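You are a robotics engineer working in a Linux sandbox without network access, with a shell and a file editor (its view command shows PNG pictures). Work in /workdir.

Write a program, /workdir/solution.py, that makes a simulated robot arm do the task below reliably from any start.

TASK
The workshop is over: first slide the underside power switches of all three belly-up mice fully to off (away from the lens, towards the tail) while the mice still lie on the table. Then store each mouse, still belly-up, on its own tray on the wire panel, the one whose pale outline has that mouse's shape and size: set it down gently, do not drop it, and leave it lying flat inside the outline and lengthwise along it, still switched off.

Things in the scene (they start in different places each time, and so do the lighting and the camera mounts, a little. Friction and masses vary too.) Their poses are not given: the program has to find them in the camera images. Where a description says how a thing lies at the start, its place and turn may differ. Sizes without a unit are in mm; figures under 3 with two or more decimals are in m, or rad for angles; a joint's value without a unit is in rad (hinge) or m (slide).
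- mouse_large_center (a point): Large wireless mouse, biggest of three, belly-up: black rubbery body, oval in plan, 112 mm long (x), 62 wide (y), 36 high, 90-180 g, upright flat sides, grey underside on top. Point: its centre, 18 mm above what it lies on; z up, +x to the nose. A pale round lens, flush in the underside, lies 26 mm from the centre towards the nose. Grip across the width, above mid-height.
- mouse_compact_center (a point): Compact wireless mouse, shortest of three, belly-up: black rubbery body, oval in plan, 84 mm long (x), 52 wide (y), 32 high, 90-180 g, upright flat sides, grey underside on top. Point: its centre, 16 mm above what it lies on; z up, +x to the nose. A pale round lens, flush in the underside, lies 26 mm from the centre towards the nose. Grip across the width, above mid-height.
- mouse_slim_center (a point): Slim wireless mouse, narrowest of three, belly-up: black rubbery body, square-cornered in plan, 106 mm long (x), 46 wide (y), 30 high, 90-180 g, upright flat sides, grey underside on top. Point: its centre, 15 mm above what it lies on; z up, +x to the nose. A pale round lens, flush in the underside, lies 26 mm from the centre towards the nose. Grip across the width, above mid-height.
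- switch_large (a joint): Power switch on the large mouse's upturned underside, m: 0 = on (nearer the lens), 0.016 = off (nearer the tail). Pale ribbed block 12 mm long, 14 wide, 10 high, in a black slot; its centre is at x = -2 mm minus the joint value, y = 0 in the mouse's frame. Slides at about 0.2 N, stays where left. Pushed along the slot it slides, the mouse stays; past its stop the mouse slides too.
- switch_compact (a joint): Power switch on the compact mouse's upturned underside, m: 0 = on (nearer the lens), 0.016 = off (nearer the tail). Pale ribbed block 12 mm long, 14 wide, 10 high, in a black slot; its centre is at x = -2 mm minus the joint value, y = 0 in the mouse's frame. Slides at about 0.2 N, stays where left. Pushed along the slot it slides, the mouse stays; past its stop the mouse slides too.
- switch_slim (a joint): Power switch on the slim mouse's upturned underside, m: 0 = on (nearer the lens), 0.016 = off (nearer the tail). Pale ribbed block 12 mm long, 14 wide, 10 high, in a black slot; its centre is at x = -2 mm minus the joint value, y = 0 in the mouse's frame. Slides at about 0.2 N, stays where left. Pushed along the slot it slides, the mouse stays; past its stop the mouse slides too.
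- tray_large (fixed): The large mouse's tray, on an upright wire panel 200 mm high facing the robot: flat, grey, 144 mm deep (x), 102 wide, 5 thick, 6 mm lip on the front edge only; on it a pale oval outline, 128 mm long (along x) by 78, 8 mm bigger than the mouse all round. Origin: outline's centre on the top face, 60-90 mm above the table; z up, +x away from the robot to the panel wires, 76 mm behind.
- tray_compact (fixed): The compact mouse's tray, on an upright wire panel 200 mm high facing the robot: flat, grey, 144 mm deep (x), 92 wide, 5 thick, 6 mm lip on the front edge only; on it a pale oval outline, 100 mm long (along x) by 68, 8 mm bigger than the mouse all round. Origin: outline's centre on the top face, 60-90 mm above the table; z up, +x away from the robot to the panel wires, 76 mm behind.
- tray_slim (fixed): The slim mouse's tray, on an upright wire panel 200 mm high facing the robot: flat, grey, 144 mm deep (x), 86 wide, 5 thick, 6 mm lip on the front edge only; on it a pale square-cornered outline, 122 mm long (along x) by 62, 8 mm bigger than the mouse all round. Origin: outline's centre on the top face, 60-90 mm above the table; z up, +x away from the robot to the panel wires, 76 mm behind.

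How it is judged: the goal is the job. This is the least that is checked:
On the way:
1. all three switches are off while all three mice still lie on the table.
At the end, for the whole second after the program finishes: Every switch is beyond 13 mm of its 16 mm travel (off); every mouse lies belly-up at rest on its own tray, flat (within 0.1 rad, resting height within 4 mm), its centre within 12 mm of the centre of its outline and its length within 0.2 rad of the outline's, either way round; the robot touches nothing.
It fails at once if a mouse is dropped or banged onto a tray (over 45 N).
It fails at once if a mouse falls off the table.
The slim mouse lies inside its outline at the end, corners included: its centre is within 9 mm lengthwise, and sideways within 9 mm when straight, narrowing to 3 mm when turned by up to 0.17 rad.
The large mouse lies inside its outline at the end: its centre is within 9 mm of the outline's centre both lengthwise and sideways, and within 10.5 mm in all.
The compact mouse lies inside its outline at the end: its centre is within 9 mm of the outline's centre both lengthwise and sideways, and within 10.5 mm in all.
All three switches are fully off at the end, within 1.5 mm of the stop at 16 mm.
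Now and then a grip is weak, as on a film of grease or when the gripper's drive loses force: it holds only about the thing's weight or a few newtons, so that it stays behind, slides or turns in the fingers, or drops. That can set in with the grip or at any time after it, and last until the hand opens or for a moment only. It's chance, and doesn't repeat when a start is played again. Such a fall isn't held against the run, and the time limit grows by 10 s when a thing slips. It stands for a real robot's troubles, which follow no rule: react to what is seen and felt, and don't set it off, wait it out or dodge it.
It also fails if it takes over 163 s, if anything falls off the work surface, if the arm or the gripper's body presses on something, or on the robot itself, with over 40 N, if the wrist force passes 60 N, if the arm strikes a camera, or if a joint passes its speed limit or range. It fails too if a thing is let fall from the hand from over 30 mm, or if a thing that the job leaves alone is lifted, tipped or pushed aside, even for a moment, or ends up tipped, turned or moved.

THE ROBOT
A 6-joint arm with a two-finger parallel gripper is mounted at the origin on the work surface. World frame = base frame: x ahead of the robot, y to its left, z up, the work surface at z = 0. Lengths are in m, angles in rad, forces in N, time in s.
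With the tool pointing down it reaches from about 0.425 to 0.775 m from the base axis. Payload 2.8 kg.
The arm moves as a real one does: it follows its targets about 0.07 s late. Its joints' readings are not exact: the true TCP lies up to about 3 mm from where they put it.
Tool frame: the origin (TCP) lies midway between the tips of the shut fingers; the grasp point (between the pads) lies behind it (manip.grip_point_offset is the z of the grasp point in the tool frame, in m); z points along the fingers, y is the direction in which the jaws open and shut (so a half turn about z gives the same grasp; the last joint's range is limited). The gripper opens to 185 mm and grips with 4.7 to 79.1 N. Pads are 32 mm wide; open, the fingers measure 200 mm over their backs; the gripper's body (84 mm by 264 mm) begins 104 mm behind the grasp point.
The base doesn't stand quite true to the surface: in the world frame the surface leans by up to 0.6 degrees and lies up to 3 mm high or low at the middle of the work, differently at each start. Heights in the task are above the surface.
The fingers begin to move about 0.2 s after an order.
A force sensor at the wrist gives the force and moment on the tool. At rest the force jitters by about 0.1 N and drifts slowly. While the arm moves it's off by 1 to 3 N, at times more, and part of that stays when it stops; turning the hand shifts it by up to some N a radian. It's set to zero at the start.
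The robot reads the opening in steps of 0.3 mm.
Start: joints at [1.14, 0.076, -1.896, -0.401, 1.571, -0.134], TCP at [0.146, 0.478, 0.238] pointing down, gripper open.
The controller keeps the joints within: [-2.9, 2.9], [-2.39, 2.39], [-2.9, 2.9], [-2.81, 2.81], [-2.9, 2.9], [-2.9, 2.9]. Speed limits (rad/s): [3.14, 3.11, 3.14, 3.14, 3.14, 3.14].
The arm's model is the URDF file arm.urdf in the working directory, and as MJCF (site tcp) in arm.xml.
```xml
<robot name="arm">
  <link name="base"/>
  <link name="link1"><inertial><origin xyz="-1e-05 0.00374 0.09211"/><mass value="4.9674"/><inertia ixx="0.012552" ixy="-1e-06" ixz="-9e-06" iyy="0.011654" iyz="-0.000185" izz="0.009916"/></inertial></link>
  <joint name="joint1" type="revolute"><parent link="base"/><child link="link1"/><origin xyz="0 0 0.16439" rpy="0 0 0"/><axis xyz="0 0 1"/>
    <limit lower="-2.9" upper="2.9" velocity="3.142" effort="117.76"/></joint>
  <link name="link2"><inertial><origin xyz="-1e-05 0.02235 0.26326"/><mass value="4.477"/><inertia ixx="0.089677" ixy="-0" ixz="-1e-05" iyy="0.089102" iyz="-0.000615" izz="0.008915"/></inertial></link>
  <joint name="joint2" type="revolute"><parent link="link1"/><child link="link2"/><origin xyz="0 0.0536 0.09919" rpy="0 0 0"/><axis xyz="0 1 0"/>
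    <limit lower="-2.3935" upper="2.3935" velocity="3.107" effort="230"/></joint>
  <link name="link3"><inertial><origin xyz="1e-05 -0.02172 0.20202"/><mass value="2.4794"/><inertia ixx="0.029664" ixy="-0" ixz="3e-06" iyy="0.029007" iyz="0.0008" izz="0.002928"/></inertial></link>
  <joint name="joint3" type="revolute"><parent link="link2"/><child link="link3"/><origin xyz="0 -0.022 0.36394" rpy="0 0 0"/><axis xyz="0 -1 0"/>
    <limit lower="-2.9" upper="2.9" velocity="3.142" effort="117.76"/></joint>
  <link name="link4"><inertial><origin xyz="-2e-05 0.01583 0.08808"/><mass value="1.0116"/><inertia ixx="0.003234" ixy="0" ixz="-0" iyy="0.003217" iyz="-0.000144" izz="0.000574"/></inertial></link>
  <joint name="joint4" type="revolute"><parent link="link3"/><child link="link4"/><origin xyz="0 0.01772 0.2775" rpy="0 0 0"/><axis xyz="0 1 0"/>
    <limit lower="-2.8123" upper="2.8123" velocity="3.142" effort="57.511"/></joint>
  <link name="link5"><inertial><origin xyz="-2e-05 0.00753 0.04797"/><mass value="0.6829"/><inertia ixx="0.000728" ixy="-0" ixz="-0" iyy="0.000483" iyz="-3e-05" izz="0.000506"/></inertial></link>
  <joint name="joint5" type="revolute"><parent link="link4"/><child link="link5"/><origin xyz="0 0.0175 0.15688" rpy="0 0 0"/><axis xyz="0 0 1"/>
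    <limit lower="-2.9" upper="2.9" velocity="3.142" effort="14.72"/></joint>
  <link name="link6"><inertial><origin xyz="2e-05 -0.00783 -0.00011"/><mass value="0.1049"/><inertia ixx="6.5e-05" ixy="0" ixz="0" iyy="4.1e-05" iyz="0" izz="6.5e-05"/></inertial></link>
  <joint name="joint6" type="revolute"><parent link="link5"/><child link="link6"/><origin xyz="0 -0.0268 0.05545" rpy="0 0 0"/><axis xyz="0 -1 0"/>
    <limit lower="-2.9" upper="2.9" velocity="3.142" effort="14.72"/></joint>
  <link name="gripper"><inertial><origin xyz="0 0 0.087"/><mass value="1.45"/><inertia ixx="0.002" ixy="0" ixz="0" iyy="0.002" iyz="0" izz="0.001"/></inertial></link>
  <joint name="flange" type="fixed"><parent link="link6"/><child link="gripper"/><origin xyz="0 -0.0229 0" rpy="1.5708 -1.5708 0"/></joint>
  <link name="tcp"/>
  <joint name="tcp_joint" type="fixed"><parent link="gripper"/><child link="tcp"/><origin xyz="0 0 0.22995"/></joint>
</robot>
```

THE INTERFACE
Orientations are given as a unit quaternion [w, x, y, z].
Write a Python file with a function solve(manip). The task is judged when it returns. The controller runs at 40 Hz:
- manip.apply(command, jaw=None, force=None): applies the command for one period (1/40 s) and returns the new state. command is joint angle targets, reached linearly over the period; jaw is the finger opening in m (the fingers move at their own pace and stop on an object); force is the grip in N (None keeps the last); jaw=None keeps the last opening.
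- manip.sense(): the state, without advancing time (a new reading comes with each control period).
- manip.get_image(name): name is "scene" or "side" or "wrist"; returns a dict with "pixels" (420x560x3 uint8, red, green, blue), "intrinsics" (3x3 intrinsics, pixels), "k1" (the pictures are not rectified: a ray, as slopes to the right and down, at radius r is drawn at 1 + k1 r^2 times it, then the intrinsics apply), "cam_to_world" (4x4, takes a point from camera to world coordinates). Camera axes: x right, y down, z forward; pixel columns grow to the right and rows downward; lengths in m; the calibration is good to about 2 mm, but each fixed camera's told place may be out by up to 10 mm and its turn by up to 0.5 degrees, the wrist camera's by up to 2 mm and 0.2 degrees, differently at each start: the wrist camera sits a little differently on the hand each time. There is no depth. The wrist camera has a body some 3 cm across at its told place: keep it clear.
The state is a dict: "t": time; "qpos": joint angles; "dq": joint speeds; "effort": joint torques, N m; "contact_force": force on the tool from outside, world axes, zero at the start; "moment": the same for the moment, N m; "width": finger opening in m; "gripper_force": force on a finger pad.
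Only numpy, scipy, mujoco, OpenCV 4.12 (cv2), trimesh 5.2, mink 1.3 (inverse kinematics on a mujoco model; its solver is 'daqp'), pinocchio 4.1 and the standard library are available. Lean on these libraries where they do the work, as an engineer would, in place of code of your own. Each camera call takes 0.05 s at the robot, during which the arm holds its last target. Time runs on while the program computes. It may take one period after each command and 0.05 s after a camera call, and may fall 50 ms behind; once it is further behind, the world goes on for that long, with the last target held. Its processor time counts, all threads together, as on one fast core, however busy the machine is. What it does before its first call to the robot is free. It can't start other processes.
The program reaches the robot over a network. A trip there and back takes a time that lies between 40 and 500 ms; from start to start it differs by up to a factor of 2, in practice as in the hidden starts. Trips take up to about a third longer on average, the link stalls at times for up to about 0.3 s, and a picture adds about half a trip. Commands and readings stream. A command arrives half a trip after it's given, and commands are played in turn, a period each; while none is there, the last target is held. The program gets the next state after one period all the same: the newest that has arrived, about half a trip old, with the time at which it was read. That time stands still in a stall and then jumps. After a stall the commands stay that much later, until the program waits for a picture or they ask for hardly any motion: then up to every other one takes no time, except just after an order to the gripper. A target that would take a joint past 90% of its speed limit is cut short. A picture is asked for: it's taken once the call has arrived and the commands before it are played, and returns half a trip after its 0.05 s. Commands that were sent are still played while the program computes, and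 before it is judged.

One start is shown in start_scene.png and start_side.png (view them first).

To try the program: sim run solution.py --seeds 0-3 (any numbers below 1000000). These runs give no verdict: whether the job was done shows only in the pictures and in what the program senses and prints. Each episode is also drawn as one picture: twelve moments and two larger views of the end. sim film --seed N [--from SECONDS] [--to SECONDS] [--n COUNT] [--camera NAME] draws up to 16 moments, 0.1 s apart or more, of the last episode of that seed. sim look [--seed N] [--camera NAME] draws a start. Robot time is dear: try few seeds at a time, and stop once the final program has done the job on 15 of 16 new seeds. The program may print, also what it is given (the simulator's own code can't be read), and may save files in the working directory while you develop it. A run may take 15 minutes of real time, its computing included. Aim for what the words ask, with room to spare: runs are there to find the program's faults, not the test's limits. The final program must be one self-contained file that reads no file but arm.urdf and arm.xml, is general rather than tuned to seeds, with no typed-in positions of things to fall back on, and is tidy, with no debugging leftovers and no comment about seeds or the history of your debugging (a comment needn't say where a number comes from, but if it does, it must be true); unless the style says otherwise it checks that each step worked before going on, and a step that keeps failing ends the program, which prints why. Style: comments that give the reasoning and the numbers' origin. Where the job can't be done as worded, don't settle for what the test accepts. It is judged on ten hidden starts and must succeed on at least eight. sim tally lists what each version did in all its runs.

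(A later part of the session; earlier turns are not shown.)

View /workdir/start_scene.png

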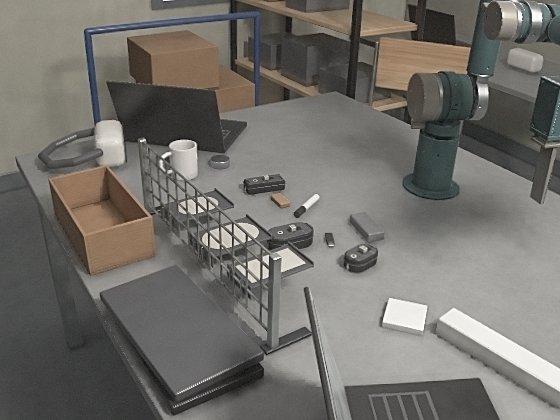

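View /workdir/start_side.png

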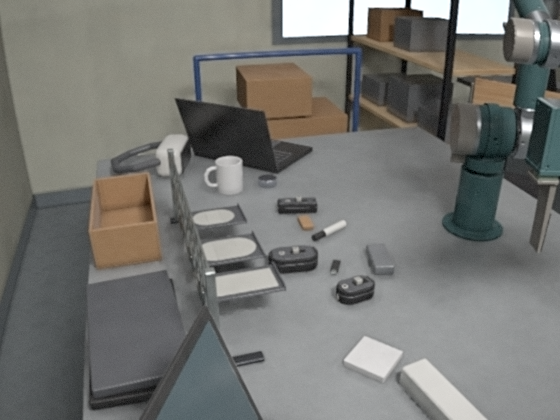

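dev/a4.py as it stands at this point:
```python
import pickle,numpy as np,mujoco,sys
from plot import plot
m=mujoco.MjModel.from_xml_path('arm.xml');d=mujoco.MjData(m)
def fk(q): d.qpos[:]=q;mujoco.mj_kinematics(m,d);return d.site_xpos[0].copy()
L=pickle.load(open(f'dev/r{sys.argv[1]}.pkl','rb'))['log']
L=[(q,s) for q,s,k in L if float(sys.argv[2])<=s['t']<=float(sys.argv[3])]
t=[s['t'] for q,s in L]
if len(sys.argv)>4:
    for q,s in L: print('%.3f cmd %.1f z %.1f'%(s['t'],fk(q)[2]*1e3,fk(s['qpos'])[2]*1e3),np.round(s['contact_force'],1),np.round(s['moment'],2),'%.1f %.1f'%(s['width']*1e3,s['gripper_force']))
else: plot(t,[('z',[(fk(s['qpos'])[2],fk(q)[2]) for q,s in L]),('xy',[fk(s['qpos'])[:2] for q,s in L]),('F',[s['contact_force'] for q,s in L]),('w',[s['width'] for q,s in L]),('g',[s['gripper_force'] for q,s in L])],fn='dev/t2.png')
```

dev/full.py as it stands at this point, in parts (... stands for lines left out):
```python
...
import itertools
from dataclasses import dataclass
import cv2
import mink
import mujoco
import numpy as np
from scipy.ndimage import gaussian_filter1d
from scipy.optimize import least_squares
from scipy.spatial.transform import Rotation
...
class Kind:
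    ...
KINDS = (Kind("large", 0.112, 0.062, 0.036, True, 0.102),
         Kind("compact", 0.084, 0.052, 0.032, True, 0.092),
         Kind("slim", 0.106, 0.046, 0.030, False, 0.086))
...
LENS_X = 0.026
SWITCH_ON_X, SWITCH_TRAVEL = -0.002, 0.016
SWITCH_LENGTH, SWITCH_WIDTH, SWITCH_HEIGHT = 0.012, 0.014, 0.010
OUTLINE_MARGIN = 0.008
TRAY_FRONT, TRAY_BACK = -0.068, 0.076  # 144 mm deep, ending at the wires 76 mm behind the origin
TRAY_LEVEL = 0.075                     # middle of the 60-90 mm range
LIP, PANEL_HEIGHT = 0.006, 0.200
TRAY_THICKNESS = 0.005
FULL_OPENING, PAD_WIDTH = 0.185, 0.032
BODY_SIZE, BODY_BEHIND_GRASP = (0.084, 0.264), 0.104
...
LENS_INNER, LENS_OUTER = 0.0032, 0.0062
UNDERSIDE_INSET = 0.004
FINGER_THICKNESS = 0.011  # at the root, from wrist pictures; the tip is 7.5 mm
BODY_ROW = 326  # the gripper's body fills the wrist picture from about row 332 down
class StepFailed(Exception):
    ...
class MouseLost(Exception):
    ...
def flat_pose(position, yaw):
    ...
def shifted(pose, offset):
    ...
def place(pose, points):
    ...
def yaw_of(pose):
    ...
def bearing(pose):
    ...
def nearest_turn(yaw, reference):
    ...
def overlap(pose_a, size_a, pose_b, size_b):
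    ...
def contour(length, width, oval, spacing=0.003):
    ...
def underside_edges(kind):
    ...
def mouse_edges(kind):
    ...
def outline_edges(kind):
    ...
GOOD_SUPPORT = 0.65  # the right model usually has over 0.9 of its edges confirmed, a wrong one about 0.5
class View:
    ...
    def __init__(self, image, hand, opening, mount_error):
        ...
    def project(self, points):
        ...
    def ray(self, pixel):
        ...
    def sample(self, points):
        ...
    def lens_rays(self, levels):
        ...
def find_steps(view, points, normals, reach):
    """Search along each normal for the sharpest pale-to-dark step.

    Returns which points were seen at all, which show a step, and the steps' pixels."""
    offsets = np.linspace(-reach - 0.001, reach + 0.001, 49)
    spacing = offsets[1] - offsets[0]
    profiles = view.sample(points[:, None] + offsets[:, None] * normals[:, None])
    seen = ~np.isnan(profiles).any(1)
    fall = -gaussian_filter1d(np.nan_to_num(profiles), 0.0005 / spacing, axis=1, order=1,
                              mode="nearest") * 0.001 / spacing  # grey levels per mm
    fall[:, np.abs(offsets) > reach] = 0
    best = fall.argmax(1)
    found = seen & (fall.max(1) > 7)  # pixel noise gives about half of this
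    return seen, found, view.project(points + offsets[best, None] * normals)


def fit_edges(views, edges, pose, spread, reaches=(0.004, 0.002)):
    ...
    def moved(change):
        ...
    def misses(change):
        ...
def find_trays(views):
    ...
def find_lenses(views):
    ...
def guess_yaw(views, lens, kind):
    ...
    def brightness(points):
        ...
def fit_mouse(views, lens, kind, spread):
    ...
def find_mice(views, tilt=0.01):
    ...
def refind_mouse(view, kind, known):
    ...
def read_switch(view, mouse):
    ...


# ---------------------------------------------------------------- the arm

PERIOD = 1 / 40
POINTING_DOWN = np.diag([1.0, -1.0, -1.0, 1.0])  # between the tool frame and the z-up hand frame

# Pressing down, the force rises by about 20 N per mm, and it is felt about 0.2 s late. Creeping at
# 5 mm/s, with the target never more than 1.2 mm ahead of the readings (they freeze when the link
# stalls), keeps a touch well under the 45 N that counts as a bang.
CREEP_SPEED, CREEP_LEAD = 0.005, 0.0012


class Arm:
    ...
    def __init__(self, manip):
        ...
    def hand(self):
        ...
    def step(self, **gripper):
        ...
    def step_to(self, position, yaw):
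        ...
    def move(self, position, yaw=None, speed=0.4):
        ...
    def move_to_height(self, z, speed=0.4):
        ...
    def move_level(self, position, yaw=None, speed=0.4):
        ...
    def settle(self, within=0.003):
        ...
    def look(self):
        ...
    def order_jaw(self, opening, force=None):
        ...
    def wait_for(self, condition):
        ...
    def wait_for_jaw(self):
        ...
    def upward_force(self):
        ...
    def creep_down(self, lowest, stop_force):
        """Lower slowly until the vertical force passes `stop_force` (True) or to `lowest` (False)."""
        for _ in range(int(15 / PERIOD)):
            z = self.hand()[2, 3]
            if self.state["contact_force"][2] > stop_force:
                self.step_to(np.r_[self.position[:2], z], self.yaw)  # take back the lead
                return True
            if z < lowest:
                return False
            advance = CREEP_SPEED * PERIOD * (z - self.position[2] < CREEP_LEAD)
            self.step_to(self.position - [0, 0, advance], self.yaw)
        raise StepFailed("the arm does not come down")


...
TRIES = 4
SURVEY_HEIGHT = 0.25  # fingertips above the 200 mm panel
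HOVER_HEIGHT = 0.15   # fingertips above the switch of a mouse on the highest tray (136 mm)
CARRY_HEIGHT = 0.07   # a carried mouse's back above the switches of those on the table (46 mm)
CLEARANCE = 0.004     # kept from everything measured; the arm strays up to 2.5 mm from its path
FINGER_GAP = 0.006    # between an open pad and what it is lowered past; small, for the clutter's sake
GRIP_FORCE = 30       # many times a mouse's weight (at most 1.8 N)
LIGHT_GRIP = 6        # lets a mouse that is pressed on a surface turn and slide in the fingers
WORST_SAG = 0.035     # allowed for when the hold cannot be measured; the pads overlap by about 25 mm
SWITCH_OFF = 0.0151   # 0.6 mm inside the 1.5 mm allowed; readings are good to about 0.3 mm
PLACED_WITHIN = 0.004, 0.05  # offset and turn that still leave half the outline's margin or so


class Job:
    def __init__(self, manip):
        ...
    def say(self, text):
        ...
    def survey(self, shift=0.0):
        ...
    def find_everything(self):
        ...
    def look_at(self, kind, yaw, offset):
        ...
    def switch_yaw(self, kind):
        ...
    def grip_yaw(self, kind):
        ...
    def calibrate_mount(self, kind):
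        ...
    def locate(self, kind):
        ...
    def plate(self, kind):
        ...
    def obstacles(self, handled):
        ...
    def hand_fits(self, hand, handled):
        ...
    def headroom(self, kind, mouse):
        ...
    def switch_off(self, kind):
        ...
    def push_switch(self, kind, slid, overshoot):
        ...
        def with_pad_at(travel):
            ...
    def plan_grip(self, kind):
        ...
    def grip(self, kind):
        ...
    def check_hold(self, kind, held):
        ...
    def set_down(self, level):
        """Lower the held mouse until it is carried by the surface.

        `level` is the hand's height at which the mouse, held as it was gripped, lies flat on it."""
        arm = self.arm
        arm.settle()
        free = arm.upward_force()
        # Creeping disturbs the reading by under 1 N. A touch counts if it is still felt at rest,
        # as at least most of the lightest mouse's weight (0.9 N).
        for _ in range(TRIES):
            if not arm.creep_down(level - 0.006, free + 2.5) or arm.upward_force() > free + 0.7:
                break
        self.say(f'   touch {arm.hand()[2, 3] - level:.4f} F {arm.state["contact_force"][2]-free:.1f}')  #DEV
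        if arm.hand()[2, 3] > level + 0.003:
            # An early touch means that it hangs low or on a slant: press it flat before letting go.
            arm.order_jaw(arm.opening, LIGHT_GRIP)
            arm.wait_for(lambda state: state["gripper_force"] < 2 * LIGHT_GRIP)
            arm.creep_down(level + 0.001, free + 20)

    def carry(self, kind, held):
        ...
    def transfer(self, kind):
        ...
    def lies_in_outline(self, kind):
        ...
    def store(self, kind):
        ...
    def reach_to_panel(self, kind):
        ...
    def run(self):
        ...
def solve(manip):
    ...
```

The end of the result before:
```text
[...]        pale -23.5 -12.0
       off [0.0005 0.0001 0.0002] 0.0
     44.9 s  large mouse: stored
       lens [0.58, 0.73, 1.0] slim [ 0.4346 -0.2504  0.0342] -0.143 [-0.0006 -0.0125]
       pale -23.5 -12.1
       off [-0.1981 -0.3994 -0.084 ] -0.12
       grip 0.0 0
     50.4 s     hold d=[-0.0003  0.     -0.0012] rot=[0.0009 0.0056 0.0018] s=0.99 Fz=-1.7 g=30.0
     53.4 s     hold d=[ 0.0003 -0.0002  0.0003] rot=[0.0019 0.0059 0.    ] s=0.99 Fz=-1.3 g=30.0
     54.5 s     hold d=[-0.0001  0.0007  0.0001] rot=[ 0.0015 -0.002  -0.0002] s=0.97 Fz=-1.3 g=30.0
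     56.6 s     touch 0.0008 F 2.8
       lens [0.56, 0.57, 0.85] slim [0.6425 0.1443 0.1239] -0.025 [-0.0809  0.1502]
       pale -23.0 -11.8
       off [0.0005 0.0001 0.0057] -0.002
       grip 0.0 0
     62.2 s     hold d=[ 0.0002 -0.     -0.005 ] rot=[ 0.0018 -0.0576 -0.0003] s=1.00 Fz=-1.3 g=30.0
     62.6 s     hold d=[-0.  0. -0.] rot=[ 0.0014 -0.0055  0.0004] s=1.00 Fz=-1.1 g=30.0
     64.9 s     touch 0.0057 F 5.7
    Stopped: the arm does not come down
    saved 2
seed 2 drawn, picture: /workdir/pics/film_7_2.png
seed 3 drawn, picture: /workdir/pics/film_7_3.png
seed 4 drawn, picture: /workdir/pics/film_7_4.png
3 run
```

```bash
cd /workdir; python dev/a4.py 1 62 72; cat > dev/a6.py <<'E'
import pickle,sys
from full import *
np.set_printoptions(precision=4,suppress=True)
m=mujoco.MjModel.from_xml_path('arm.xml');d=mujoco.MjData(m)
def views(n):
    out=[]
    for v in pickle.load(open(f'dev/r{n}.pkl','rb'))['views']:
        d.qpos[:]=v['state']['qpos'];mujoco.mj_kinematics(m,d);T=np.eye(4);T[:3,:3]=d.site_xmat[0].reshape(3,3);T[:3,3]=d.site_xpos[0]
        w=View(v,T@POINTING_DOWN,v['state']['width'],np.zeros(3));w.t=v['state']['t'];out.append(w)
    return out
if __name__=='__main__':
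  rows=[]
  for n in (1,3):
    V=[v for v in views(n) if 57<v.t<60.5];p=find_mice(V,0.05)[KINDS[2]];r=[]
    for v in V:
        im=cv2.resize(cv2.cvtColor(v.whole.astype('u1'),8),None,fx=4,fy=4,interpolation=cv2.INTER_CUBIC);P,N=mouse_edges(KINDS[2]);W=place(p,P)
        for u in v.project(W): cv2.circle(im,tuple((u*4+1.5).astype(int)),1,(0,0,255),-1)
        c=(v.project(p[None,:3,3])[0]*4).astype(int);r.append(im[c[1]-330:c[1]+330,c[0]-200:c[0]+200])
    rows.append(np.hstack(r))
  cv2.imwrite('dev/t.png',np.hstack(rows))
E
python dev/a6.py
```

View /workdir/dev/t.png

View /workdir/dev/t2.png

```text
   lens [0.54, 0.51, 0.89] slim [0.5904 0.1746 0.1178] 0.012 [-0.0897  0.1351]
   lens [0.66, 0.59, 0.88] slim [0.6247 0.0029 0.109 ] 0.007 [-0.1267  0.1316]
```

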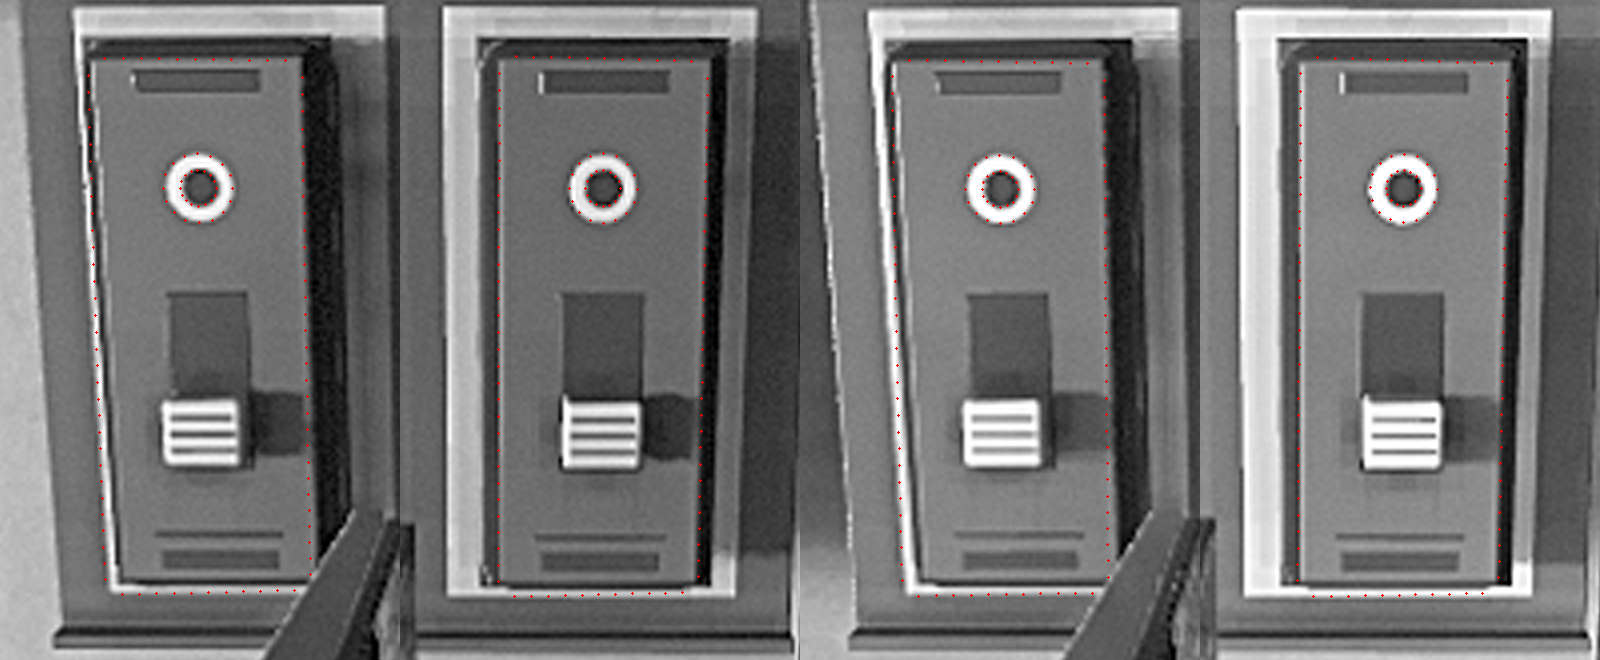

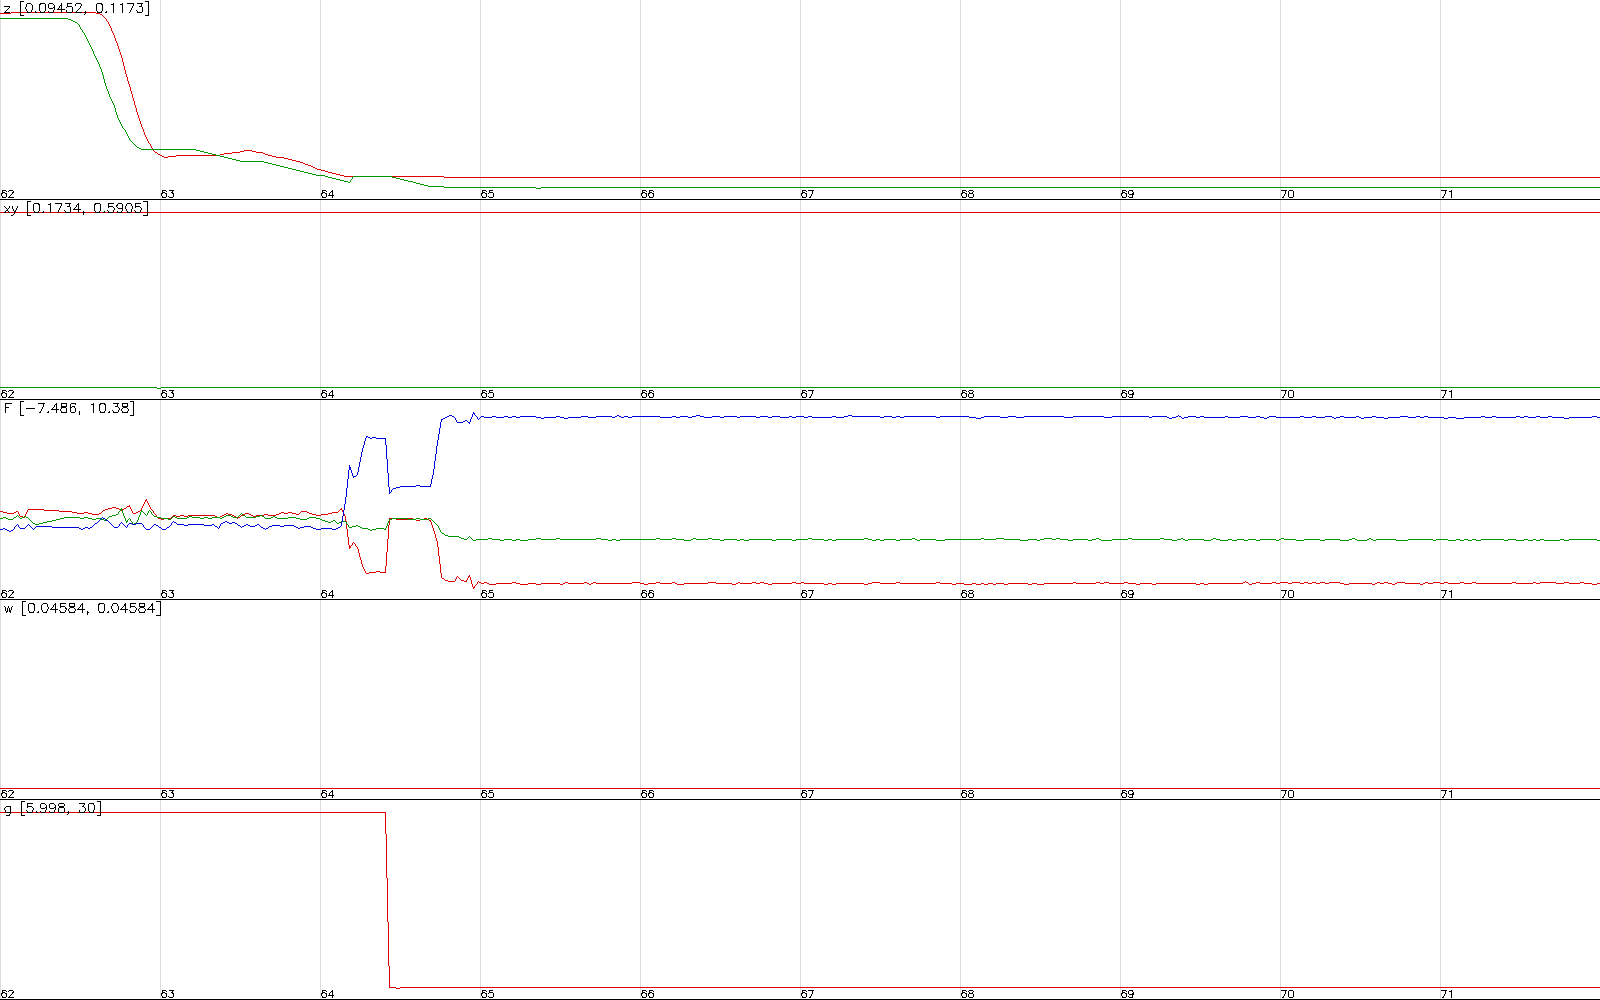

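```bash
cd /workdir; cat > dev/ed.py <<'E'
class Ed:
    def __init__(s,f='/workdir/dev/full.py'): s.f=f; s.v=open(f).read()
    def __call__(s,a,b):
        assert s.v.count(a)==1,(s.v.count(a),a); s.v=s.v.replace(a,b); open(s.f,'w').write(s.v)
E
cd dev; python - <<'E'
from ed import Ed
r=Ed()
r('''    """Search along each normal for the sharpest pale-to-dark step.

    Returns''','''    """Search along each normal for the first clear pale-to-dark step.

    The first, not the sharpest: on a tray, the outline's edge lies just beyond the mouse's rim.
    Returns''')
r('''    fall[:, np.abs(offsets) > reach] = 0
    best = fall.argmax(1)
    found = seen & (fall.max(1) > 7)  # pixel noise gives about half of this
    return seen, found, view.project(points + offsets[best, None] * normals)''',
'''    clear = np.maximum(7, 0.3 * fall.max(1, keepdims=True))  # 7 is above the pixel noise
    steps = ((fall > clear) & (fall >= np.roll(fall, 1, 1)) & (fall >= np.roll(fall, -1, 1))
             & (np.abs(offsets) <= reach))
    return seen, seen & steps.any(1), view.project(points + offsets[steps.argmax(1), None] * normals)''')
r('''# Pressing down, the force rises by about 20 N per mm,''','''# Pressing down, the force rises by 10 to 20 N per mm,''')
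r('''        """Lower slowly until the vertical force passes `stop_force` (True) or to `lowest` (False)."""
        for _ in range(int(15 / PERIOD)):
            z = self.hand()[2, 3]
            if self.state["contact_force"][2] > stop_force:
                self.step_to(np.r_[self.position[:2], z], self.yaw)  # take back the lead
                return True
            if z < lowest:
                return False
            advance = CREEP_SPEED * PERIOD * (z - self.position[2] < CREEP_LEAD)
            self.step_to(self.position - [0, 0, advance], self.yaw)
        raise StepFailed("the arm does not come down")
''','''        """Lower slowly to `lowest`; True if stopped short by the vertical force or by getting stuck."""
        waited = 0.0
        while (z := self.hand()[2, 3]) > lowest:
            if self.state["contact_force"][2] > stop_force or waited > 1.5:
                self.step_to(np.r_[self.position[:2], z], self.yaw)  # take back the lead
                return True
            waited = 0.0 if z - self.position[2] < CREEP_LEAD else waited + PERIOD
            self.step_to(self.position - [0, 0, 0 if waited else CREEP_SPEED * PERIOD], self.yaw)
        return False
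''')
r("arm.creep_down(level + 0.001, free + 20)","arm.creep_down(level, free + 8)")
r("LIGHT_GRIP = 6        # lets a mouse that is pressed on a surface turn and slide in the fingers","LIGHT_GRIP = 5        # about the gripper's least: a mouse pressed on a surface can turn in it")
E
cd ..; cat > dev/a7.py <<'E'
import sys
from a6 import *
for n in map(int,sys.argv[1:]):
    V=views(n);print('==',n);find_trays(V[4:7]);find_mice(V[:7])
    for a,b in zip(V[7:],V[8:]):
        if abs(np.linalg.norm(a.hand[:3,3]-b.hand[:3,3])-.07)<.004 and abs(yaw_of(a.hand)-yaw_of(b.hand))<.01: print(round(b.t,1));find_mice([a,b],.05)
E
python dev/a7.py 0 1 2 3
```

```text
== 0
tray large [0.5978 0.2099 0.0849] 0.074 1.0
tray compact [ 0.6203 -0.1     0.0831] 0.071 1.0
tray slim [0.6089 0.0549 0.0695] 0.073 1.0
   lens [0.46, 0.99, 0.43] compact [0.395  0.2064 0.033 ] -0.02 [ 0.0032 -0.0081]
   lens [0.42, 0.54, 0.95] slim [ 0.4897 -0.0306  0.0309] 0.295 [-0.0054 -0.0032]
   lens [1.0, 0.5, 0.38] large [ 0.4256 -0.2982  0.0385] -0.145 [-0.0072 -0.0043]
33.9
   lens [0.49, 0.62, 1.0] slim [ 0.4894 -0.0311  0.032 ] 0.294 [-0.006   0.0257]
44.5
   lens [0.67, 0.56, 1.0] slim [0.6095 0.0548 0.0999] 0.074 [-0.0037  0.0175]
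47.3
   lens [1.0, 0.48, 0.37] large [ 0.4258 -0.2983  0.0386] -0.145 [-0.0076 -0.0047]
59.6
   lens [1.0, 0.4, 0.37] large [0.5984 0.2098 0.1219] 0.076 [-0.0064  0.0076]
62.0
   lens [0.45, 0.98, 0.39] compact [0.3944 0.2063 0.0339] -0.021 [-0.0047 -0.003 ]
73.6
   lens [0.57, 0.67, 0.95] slim [0.6099 0.0544 0.1011] 0.07 [0.011  0.0265]
   lens [0.48, 0.99, 0.46] compact [ 0.6209 -0.1     0.1159] 0.071 [-0.0097 -0.0009]
== 1
tray large [ 0.594  -0.136   0.0742] 0.011 1.0
tray compact [0.5921 0.0192 0.0718] 0.01 1.0
tray slim [0.5898 0.1745 0.0829] 0.014 1.0
   lens [0.49, 0.59, 0.91] slim [ 0.4375 -0.0409  0.0276] -0.516 [0.0159 0.0016]
   lens [0.48, 1.0, 0.43] compact [ 0.4101 -0.2548  0.0295] 0.057 [ 0.0161 -0.025 ]
   lens [0.95, 0.49, 0.37] large [0.4883 0.2502 0.0356] -0.227 [0.0174 0.0031]
33.2
   lens [0.98, 0.48, 0.38] large [0.4867 0.2505 0.036 ] -0.227 [0.0063 0.0087]
45.7
   lens [1.0, 0.47, 0.44] large [ 0.5944 -0.136   0.1108] 0.009 [ 0.0096 -0.006 ]
48.1
   lens [0.46, 0.57, 1.0] slim [ 0.4368 -0.0405  0.0278] -0.513 [ 0.0156 -0.0085]
59.5
   lens [0.52, 0.52, 1.0] slim [0.5903 0.1746 0.113 ] 0.014 [0.0159 0.0045]
== 2
tray large [ 0.6347 -0.1654  0.0777] -0.023 1.0
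tray compact [ 0.6384 -0.0103  0.071 ] -0.023 1.0
tray slim [0.6419 0.145  0.0882] -0.024 1.0
   lens [0.47, 0.6, 0.99] slim [ 0.4364 -0.2495  0.0331] -0.144 [ 0.0005 -0.0102]
   lens [0.98, 0.44, 0.36] large [0.4905 0.0001 0.0379] -0.149 [ 0.0013 -0.0102]
   lens [0.47, 0.99, 0.46] compact [0.411  0.2764 0.0339] -0.082 [ 0.0016 -0.0032]
33.1
   lens [0.51, 0.77, 0.5] compact [0.4094 0.2771 0.0328] -0.094 [ 0.049  -0.0299]
   lens [1.0, 0.48, 0.38] large [0.4889 0.0004 0.0391] -0.149 [-0.0095 -0.0154]
44.9
   lens [1.0, 0.4, 0.36] large [ 0.6351 -0.1653  0.1139] -0.022 [-0.0084 -0.0149]
47.3
   lens [0.43, 0.71, 1.0] slim [ 0.4346 -0.2497  0.0341] -0.143 [ 0.0011 -0.0143]
59.6
   lens [0.55, 0.59, 1.0] slim [0.6424 0.145  0.1181] -0.023 [-0.0008  0.0013]
== 3
tray large [ 0.6258 -0.1518  0.0657] 0.01 1.0
tray compact [0.6214 0.1587 0.0644] 0.014 1.0
tray slim [0.6235 0.0033 0.0738] 0.012 0.96
   lens [0.44, 0.99, 0.38] compact [ 0.5032 -0.1922  0.0312] -0.446 [ 0.0127 -0.0119]
   lens [0.45, 0.55, 0.84] slim [0.5128 0.0141 0.0294] -0.325 [ 0.0138 -0.0006]
   lens [1.0, 0.47, 0.35] large [0.4445 0.2734 0.0362] 0.337 [0.0094 0.0097]
33.6
   lens [0.41, 0.52, 0.85] slim [0.5119 0.0159 0.0291] -0.332 [0.0215 0.0038]
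   lens [0.45, 0.99, 0.4] compact [ 0.502  -0.1904  0.0312] -0.451 [-0.0098 -0.0275]
46.0
   lens [0.49, 0.99, 0.48] compact [0.6223 0.1584 0.0971] 0.017 [-0.0004  0.0048]
48.5
   lens [0.46, 0.58, 0.9] slim [0.5115 0.0154 0.0301] -0.326 [-0.0047  0.0226]
59.7
   lens [0.53, 0.61, 1.0] slim [0.6244 0.0028 0.104 ] 0.013 [0.0094 0.0167]
```

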